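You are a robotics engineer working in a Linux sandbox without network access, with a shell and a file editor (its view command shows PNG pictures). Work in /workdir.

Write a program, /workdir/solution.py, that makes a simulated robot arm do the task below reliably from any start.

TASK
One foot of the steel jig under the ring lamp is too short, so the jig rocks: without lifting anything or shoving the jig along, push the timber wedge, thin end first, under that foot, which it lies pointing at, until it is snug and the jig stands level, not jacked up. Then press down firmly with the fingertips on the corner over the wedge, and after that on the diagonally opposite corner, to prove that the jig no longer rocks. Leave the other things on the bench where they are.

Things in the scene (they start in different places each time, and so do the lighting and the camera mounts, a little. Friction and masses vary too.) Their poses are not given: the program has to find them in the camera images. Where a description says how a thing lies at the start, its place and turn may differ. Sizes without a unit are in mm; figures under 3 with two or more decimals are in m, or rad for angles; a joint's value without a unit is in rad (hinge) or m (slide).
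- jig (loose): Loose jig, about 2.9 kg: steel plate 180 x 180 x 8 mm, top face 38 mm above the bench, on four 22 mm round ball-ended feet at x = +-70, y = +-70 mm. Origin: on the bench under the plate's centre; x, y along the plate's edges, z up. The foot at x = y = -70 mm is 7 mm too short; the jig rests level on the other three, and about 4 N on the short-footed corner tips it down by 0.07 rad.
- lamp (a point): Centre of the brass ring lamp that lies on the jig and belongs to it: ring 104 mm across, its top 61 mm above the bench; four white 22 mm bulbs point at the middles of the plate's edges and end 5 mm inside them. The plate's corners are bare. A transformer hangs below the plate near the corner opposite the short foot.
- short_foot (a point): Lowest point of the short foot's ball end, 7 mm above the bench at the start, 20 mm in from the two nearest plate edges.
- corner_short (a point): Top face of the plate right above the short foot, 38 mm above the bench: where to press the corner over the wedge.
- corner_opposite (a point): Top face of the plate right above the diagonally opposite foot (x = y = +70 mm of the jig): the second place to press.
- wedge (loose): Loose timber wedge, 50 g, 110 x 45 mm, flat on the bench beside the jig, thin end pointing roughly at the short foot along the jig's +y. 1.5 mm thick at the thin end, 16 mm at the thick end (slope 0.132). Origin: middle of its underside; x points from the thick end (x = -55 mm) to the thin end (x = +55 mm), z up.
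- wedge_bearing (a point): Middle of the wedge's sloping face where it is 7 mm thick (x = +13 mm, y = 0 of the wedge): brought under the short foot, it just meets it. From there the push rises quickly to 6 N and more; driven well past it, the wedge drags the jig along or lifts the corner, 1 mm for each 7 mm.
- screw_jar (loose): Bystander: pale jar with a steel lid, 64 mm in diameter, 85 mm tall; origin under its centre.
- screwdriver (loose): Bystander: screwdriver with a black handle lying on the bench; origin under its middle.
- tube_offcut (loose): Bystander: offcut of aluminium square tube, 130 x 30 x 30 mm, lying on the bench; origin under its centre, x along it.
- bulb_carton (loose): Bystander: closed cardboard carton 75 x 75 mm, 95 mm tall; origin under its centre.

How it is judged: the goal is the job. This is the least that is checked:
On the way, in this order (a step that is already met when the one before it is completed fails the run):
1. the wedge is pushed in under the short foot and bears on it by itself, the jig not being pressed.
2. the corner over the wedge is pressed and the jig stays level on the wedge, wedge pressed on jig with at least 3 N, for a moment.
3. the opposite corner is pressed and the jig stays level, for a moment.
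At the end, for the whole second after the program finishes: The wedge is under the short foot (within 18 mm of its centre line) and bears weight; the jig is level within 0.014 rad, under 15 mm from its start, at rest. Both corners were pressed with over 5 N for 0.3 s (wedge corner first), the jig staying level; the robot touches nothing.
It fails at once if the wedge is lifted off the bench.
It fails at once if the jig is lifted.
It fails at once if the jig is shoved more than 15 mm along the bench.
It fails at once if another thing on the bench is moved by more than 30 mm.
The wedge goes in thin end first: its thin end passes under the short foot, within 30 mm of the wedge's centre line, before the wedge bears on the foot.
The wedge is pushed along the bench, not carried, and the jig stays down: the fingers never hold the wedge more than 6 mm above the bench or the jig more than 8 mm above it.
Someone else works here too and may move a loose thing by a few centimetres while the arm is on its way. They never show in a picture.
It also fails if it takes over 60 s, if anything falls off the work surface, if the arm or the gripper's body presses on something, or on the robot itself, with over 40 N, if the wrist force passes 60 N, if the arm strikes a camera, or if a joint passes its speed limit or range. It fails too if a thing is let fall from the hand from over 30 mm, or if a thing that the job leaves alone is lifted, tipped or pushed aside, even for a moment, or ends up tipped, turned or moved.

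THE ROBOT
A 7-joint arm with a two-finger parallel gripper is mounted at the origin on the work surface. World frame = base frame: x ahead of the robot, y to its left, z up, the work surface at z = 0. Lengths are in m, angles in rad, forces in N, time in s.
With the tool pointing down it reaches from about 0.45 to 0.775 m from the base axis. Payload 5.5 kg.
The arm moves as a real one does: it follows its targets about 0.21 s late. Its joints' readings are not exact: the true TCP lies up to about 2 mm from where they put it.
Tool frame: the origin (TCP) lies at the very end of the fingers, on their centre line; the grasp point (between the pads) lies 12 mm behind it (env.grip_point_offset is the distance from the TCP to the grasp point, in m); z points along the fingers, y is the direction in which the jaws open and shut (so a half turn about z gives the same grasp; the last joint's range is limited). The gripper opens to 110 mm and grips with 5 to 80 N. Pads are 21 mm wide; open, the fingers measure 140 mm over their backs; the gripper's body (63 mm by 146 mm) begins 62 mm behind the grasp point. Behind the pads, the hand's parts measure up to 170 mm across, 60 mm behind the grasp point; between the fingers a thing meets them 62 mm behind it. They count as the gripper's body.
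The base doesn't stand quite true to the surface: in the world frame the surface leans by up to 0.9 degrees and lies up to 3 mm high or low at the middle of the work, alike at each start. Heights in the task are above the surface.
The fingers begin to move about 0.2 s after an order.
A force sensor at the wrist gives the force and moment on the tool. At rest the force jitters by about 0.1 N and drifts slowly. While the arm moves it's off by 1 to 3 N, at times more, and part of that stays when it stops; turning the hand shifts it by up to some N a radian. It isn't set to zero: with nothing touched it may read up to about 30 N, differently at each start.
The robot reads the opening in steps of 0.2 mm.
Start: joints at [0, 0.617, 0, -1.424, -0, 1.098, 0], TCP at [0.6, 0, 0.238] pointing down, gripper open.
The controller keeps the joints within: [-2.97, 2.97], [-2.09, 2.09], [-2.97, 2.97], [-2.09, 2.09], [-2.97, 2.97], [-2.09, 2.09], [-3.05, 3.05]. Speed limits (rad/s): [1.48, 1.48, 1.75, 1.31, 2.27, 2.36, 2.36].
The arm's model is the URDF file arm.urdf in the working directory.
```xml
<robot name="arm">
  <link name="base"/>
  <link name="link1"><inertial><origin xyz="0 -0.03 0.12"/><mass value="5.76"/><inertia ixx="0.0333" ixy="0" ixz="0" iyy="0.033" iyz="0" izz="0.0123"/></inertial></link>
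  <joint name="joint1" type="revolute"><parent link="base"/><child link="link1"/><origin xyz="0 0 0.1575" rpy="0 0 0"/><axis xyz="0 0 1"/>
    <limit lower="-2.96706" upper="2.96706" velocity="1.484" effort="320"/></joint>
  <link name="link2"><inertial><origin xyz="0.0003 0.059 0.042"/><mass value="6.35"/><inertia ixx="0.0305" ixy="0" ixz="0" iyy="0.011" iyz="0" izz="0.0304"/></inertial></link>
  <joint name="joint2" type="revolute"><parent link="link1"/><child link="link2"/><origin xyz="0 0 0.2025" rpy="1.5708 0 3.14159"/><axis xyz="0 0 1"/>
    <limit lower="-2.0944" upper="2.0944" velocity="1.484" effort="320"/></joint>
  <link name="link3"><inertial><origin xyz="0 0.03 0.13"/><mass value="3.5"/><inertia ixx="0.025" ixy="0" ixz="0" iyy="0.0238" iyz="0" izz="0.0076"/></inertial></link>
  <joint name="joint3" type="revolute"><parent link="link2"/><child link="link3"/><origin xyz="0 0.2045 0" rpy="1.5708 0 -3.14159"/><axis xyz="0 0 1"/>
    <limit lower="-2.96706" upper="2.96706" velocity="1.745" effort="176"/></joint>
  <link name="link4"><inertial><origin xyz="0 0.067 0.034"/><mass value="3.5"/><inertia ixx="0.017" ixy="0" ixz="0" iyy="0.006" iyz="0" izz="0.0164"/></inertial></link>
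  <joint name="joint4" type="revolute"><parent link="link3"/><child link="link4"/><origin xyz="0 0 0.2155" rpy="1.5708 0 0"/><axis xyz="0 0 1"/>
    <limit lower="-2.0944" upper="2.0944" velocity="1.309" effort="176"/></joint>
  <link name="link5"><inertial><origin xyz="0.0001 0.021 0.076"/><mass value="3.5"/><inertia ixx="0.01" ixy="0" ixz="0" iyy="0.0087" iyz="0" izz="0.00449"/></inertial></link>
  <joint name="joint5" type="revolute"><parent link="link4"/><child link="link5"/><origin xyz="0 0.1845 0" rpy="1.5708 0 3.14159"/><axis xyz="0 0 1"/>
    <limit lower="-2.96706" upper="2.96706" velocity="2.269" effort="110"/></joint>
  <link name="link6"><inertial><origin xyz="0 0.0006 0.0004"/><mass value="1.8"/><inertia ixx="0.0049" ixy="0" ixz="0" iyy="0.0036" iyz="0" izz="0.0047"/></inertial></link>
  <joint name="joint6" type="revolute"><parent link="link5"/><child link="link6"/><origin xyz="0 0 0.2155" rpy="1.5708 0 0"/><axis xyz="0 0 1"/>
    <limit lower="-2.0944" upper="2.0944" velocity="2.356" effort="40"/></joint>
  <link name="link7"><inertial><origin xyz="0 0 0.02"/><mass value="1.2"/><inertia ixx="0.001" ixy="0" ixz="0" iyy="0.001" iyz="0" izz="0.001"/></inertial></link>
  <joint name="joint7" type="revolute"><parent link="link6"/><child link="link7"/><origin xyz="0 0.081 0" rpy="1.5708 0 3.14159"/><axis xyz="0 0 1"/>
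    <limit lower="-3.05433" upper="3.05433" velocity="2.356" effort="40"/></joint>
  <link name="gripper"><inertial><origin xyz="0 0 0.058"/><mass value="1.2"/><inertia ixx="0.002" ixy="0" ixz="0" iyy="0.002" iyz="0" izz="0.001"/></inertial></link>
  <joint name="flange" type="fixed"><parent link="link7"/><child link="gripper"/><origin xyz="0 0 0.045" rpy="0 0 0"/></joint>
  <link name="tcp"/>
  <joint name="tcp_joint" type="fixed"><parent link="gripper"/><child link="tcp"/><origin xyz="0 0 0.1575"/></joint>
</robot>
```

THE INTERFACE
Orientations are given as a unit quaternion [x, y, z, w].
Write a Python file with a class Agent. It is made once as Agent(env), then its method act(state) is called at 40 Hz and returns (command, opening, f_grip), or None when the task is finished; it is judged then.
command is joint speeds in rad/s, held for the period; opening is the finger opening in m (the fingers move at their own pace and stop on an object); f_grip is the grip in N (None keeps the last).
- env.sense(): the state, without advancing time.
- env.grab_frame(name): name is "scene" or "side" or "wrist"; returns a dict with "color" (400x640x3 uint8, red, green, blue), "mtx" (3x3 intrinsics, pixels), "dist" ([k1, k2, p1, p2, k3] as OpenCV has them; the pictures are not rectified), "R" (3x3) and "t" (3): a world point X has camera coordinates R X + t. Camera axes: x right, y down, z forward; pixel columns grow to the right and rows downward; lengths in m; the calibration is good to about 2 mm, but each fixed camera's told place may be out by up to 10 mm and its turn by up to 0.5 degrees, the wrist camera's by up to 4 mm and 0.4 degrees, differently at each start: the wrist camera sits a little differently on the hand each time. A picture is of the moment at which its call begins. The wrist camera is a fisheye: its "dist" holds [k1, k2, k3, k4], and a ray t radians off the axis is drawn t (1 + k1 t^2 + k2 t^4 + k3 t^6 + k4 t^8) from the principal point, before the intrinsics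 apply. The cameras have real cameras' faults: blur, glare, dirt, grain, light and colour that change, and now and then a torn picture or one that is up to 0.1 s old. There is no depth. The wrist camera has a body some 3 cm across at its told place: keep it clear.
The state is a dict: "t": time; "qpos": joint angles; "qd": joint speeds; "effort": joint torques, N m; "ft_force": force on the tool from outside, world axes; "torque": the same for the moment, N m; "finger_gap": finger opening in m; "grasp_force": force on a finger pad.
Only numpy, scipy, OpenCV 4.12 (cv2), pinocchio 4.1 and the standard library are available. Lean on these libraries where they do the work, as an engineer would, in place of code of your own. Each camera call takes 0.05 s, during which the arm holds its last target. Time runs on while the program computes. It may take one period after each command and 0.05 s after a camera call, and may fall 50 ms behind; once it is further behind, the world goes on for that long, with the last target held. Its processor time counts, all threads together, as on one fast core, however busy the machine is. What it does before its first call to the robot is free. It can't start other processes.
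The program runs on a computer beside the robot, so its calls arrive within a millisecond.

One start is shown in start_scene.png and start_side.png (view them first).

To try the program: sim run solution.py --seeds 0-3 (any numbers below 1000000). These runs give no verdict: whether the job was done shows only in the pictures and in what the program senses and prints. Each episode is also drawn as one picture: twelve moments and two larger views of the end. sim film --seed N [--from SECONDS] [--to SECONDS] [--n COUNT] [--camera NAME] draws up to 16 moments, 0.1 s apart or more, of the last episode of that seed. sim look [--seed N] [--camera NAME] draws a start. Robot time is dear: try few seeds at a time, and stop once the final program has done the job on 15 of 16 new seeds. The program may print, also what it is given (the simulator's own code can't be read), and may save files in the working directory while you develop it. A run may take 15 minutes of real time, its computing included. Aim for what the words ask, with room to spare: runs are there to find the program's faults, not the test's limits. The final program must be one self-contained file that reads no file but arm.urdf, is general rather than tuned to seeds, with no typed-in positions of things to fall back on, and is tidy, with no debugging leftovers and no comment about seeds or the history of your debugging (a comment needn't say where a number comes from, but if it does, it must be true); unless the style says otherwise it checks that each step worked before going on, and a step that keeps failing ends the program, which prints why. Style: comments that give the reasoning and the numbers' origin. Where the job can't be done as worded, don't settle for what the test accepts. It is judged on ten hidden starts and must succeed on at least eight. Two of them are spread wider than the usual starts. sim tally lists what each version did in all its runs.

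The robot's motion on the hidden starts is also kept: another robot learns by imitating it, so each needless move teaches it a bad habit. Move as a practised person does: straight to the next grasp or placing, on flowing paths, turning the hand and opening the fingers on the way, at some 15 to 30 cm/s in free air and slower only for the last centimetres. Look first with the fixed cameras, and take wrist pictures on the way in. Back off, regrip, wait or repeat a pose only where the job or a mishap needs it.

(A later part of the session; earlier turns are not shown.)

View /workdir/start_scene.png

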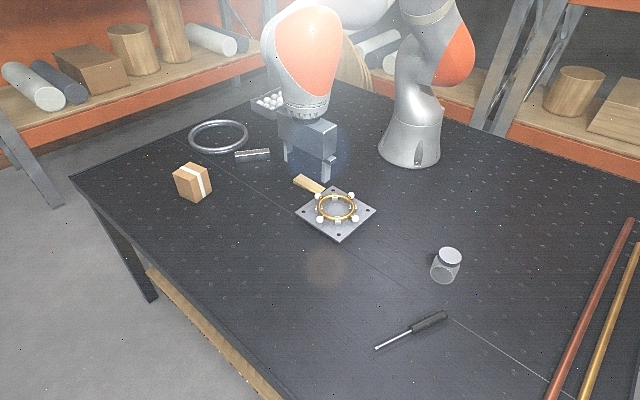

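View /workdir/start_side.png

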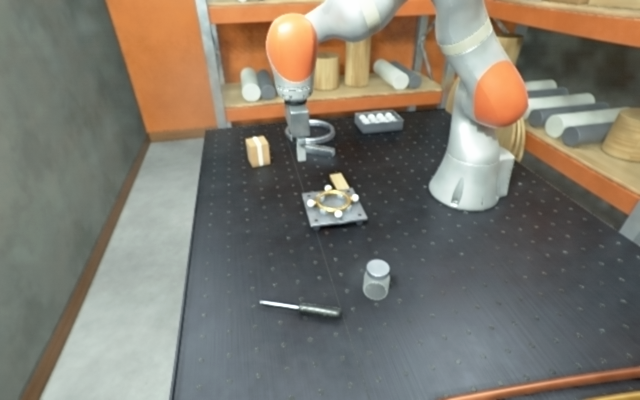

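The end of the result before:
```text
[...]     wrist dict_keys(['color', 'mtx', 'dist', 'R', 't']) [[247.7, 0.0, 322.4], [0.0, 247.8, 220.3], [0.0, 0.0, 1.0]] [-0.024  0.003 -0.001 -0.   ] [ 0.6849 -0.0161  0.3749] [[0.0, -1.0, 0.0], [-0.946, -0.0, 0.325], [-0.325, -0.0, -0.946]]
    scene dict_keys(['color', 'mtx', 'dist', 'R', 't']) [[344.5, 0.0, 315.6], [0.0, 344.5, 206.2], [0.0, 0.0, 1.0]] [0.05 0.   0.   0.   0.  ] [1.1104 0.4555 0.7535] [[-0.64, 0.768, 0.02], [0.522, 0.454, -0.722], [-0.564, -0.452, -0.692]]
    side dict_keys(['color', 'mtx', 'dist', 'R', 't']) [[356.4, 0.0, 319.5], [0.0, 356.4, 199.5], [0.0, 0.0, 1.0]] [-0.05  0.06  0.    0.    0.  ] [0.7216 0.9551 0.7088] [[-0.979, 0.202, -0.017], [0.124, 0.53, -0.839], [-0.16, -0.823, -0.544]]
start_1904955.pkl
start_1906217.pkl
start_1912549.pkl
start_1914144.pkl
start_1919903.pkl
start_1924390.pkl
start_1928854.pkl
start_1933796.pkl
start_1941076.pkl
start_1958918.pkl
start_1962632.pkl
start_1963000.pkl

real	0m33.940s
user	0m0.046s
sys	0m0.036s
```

```bash
cd /workdir; i=0; for f in $(ls -tr data/start_*); do mv $f data/s$i.pkl; i=$((i+1)); done
cat > dev/sheet.py <<'E'
import pickle,cv2,numpy as np
for cam in ('wrist','scene','side'):
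    ims=[pickle.load(open(f'data/s{i}.pkl','rb'))[cam]['color'][...,::-1] for i in range(12)]
    cv2.imwrite(f'pics/sheet_{cam}.png',np.vstack([np.hstack(ims[r*3:r*3+3]) for r in range(4)]))
E
python dev/sheet.py
```

View /workdir/pics/sheet_wrist.png

View /workdir/pics/sheet_scene.png

View /workdir/pics/sheet_side.png

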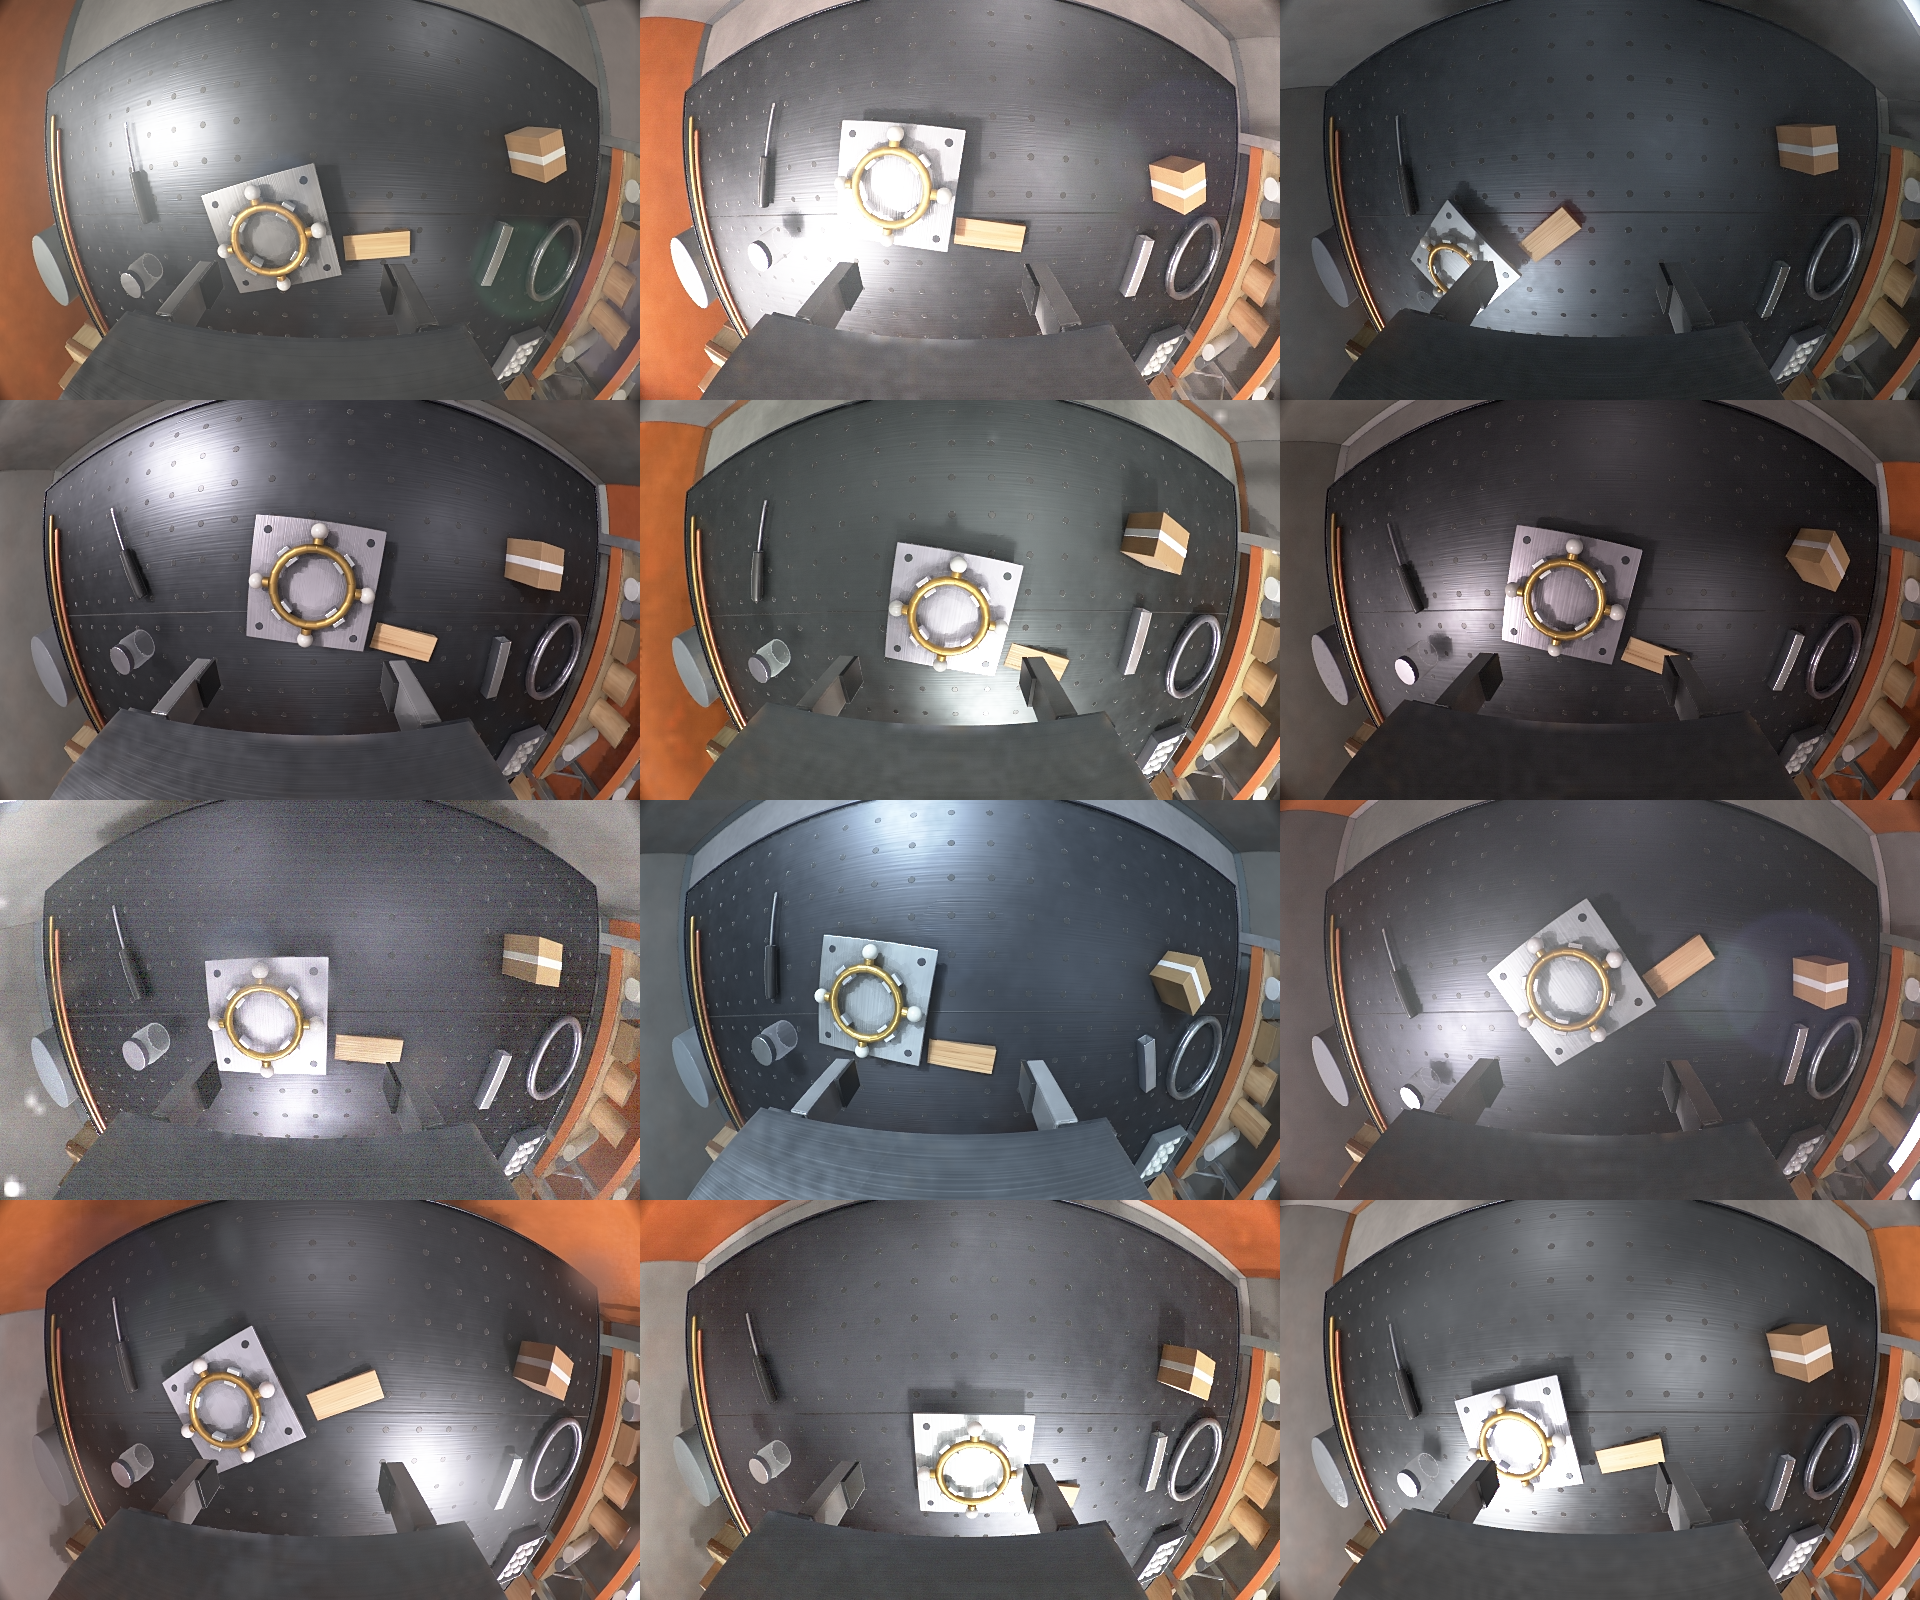

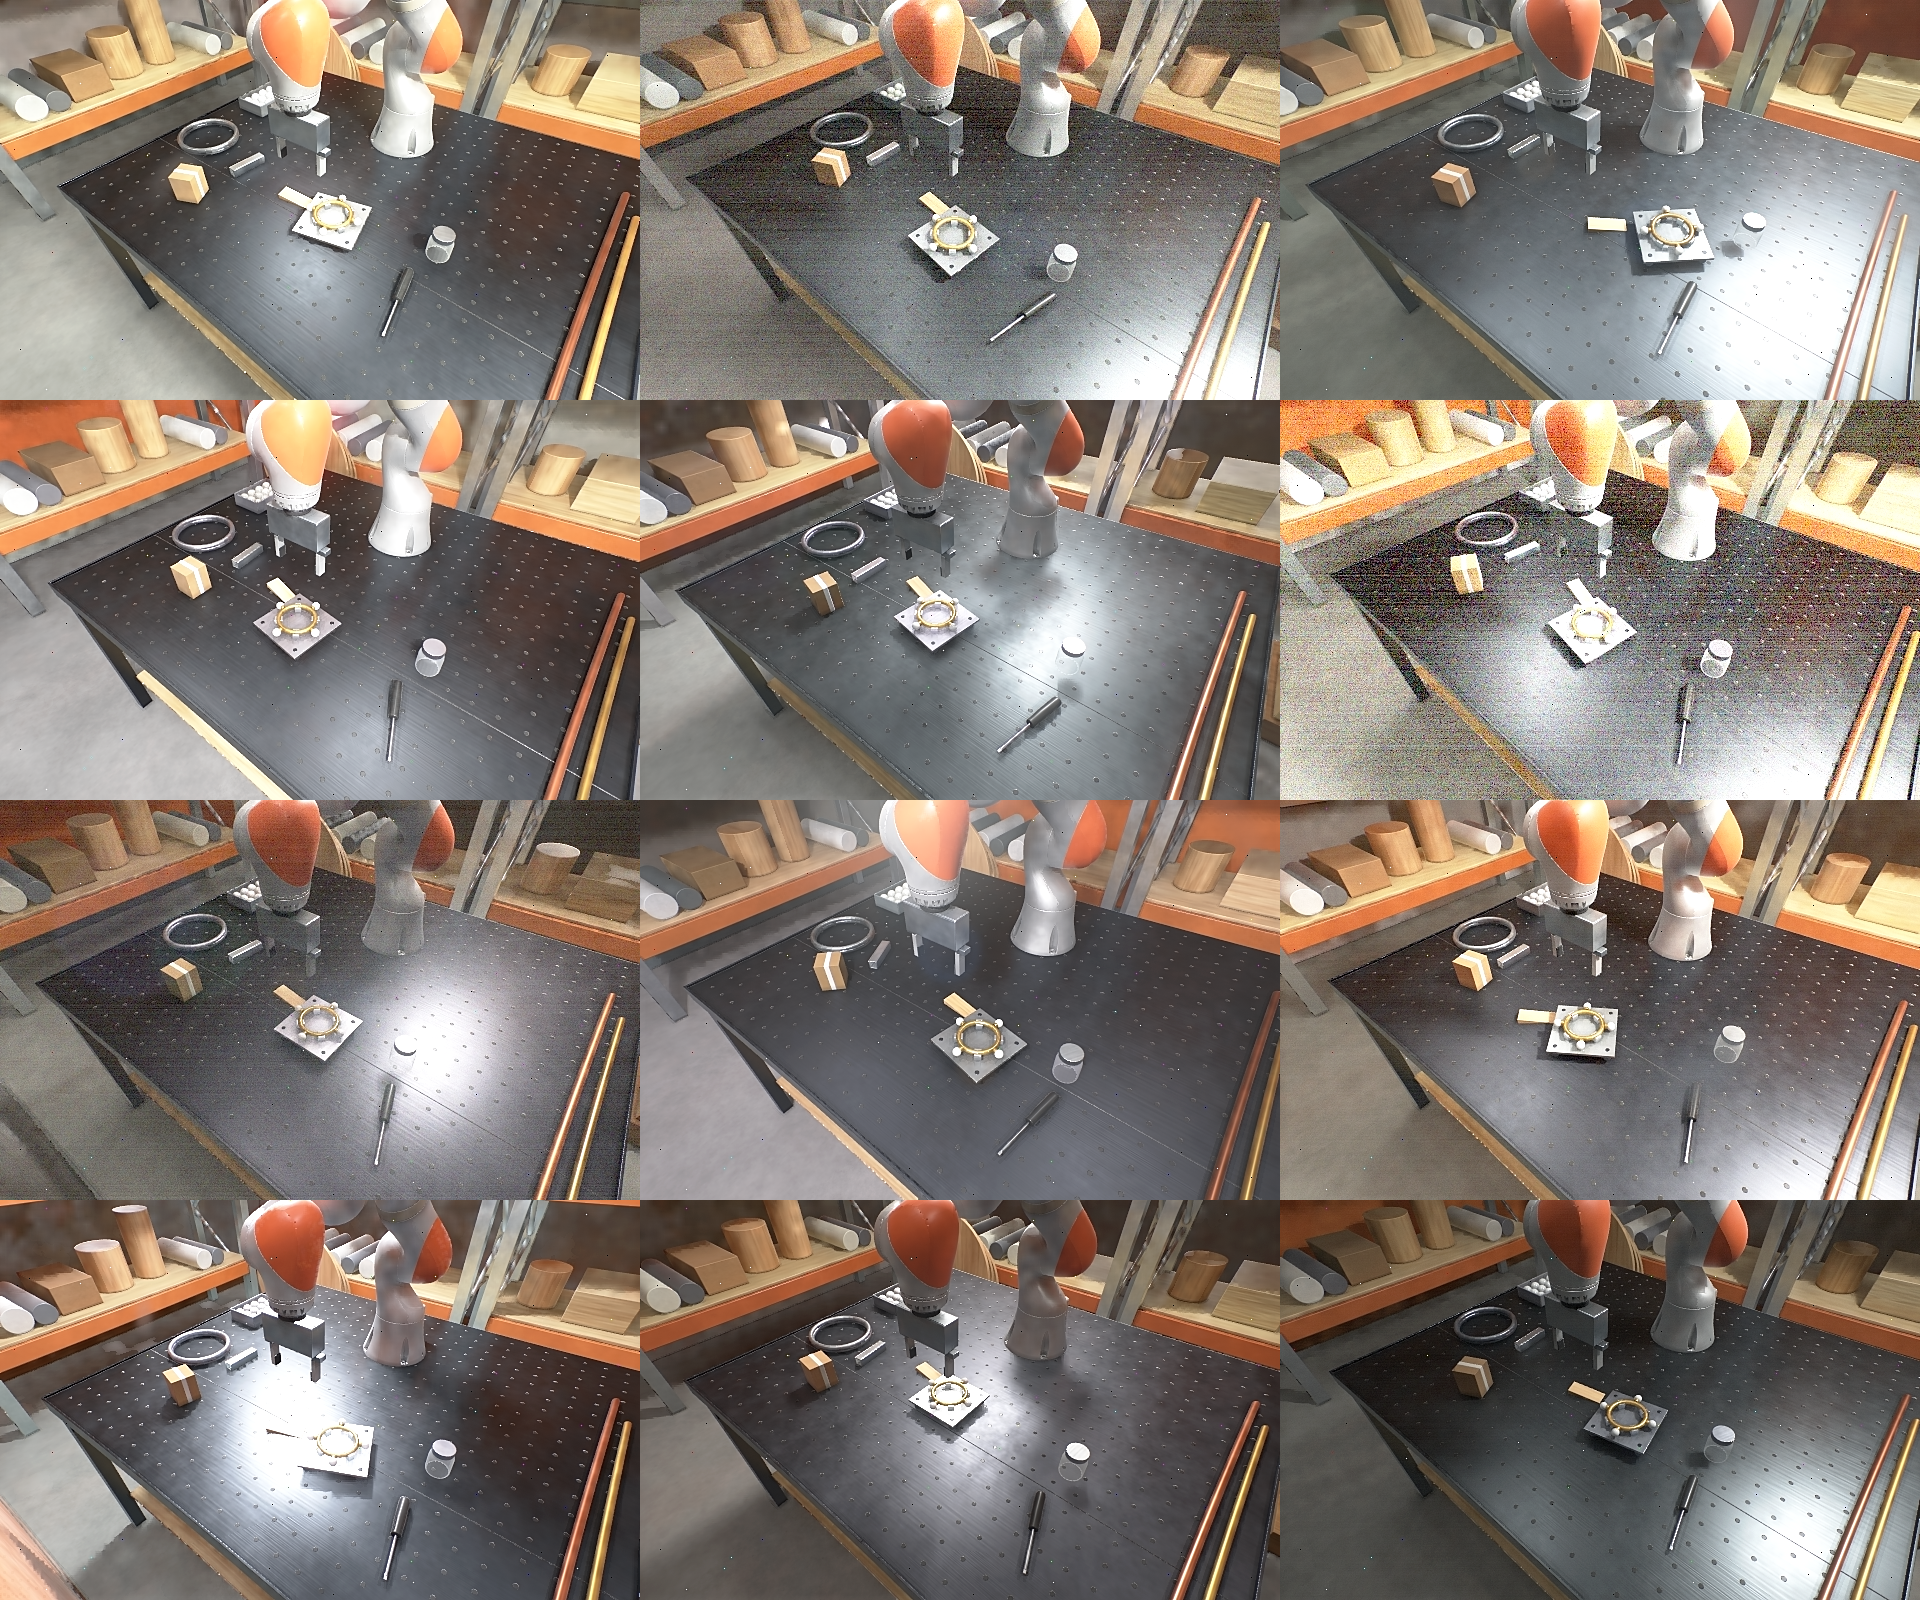

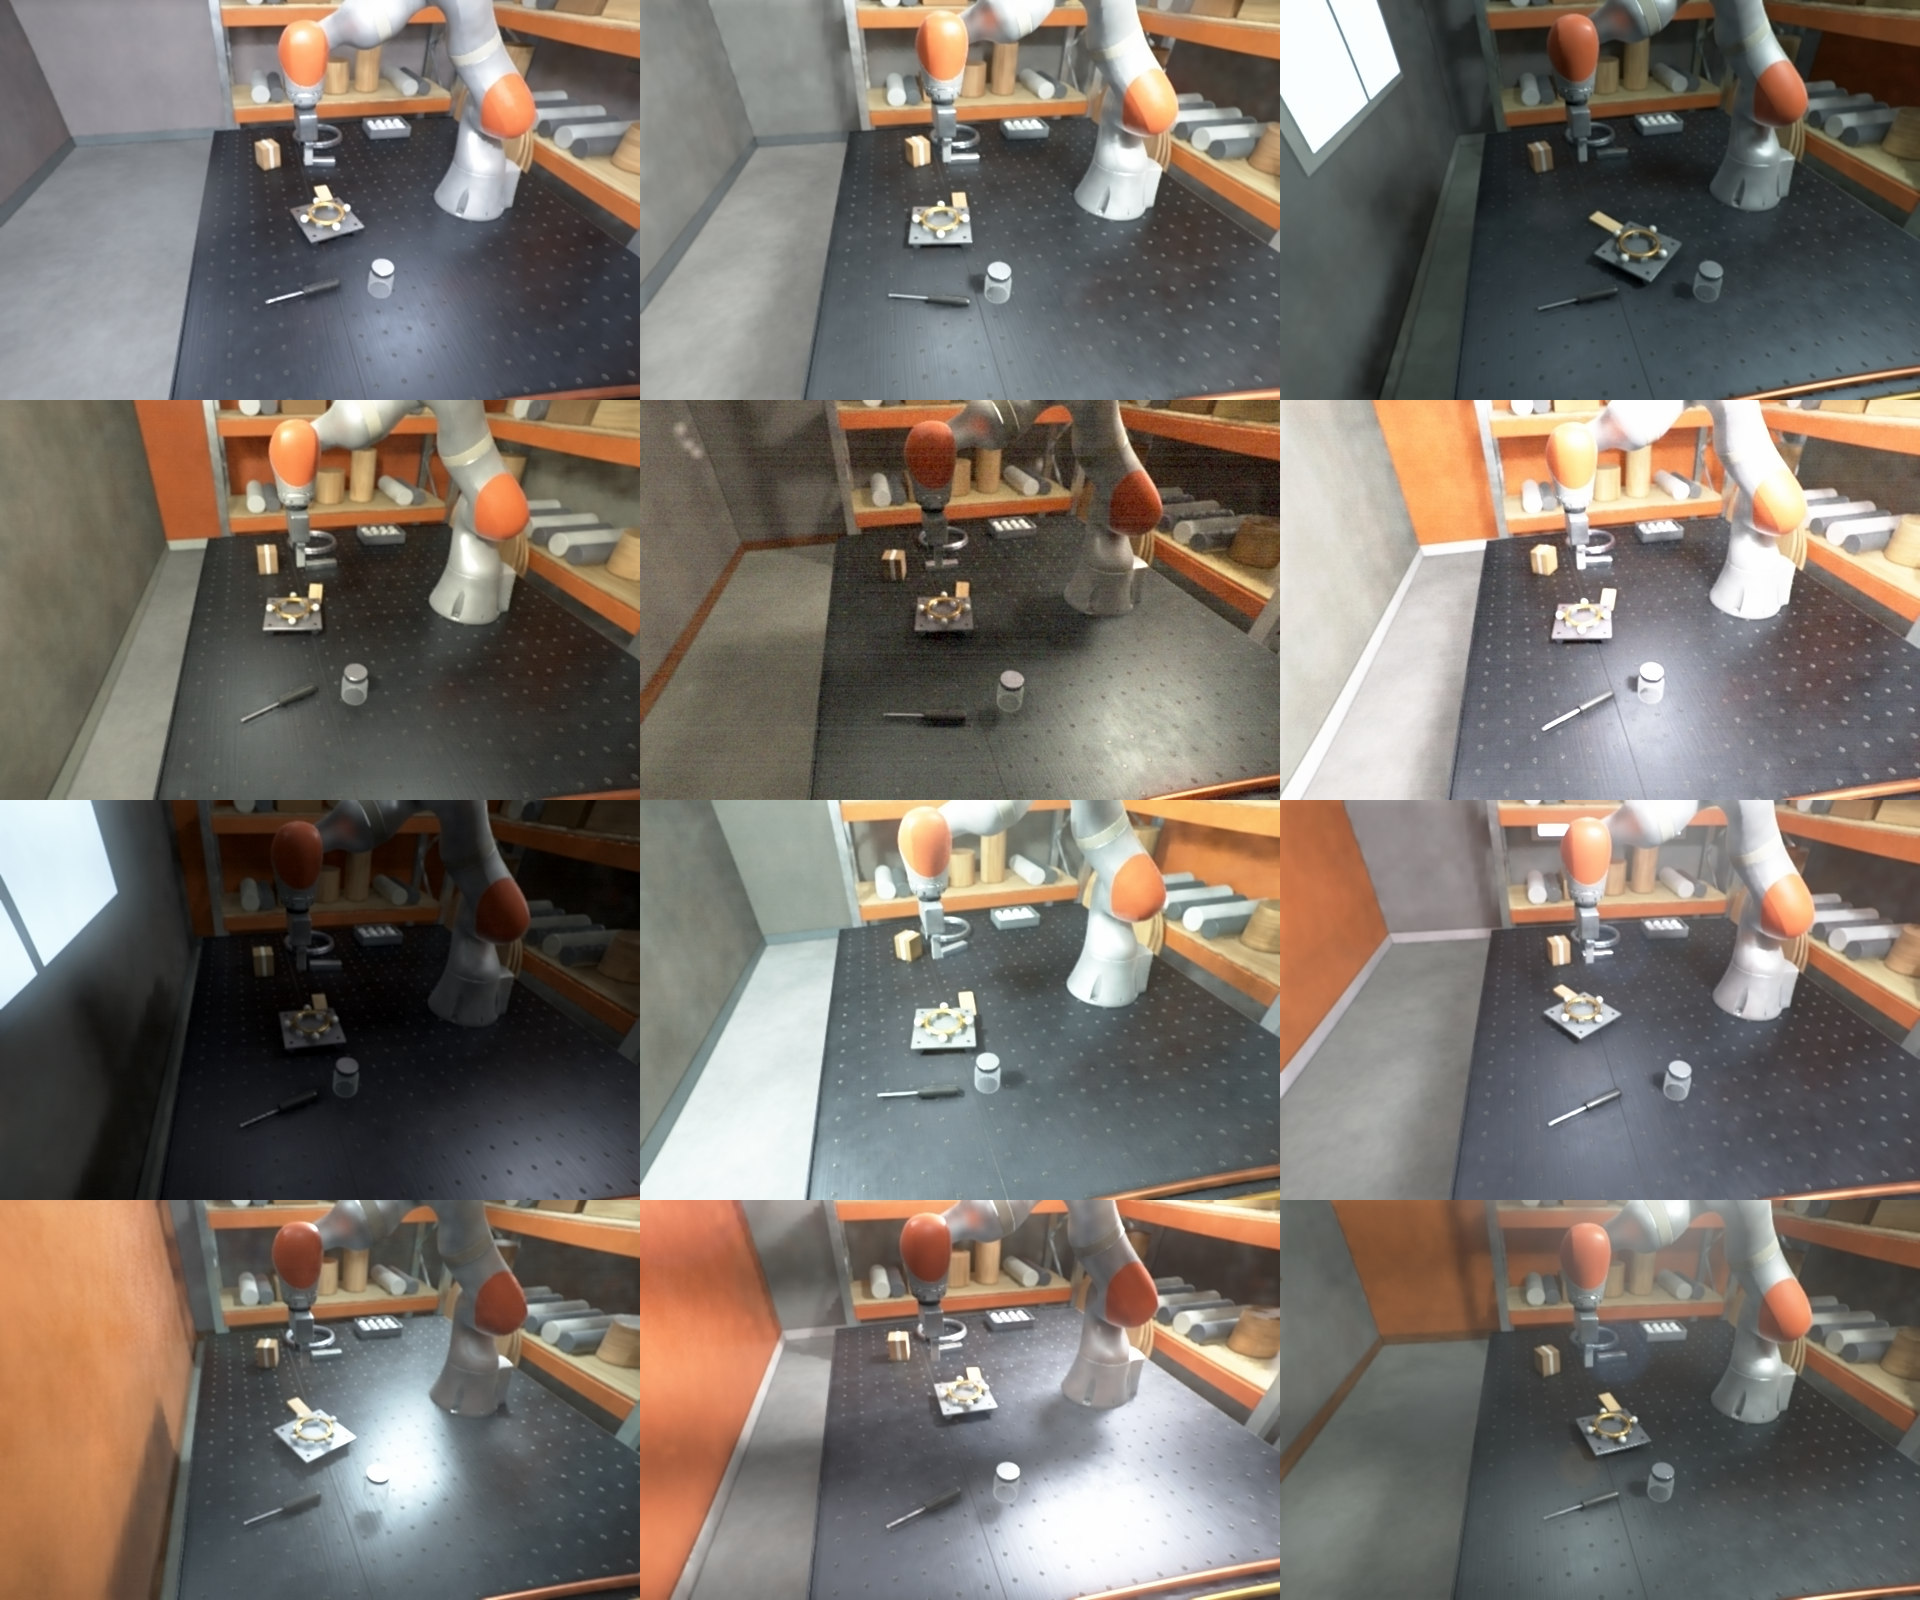

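```bash
cd /workdir; cat > dev/rect.py <<'E'
import pickle,cv2,numpy as np
def proj(f,P,fish):
    c=P@f['R'].T+f['t']; k=f['dist']
    r=np.hypot(c[...,0],c[...,1])+1e-9
    if fish:
        t=np.arctan2(r,c[...,2]); s=t*(1+k[0]*t**2+k[1]*t**4+k[2]*t**6+k[3]*t**8)/r
    else:
        t=(r/c[...,2])**2; s=(1+k[0]*t+k[1]*t*t+k[4]*t**3)/c[...,2]
    m=f['mtx']; return (c[...,0]*s*m[0,0]+m[0,2]).astype('f4'),(c[...,1]*s*m[1,1]+m[1,2]).astype('f4')
rows=[]
for i in (1,2,5,9):
    d=pickle.load(open(f'data/s{i}.pkl','rb'))
    X,Y=np.meshgrid(np.arange(.85,.35,-.001),np.arange(.3,-.35,-.001),indexing='ij')
    P=np.stack([X,Y,0*X+.038],-1)
    rows.append(np.hstack([cv2.remap(d[c]['color'][...,::-1].copy(),*proj(d[c],P,c=='wrist'),1) for c in ('wrist','scene','side')]))
cv2.imwrite('pics/a.png',np.vstack(rows))
d=pickle.load(open(f'data/s3.pkl','rb'))
cv2.imwrite('pics/b.png',cv2.resize(d['wrist']['color'][90:350,140:480,::-1],None,fx=4,fy=4,interpolation=cv2.INTER_CUBIC))
E
python dev/rect.py
```

View /workdir/pics/a.png

View /workdir/pics/b.png

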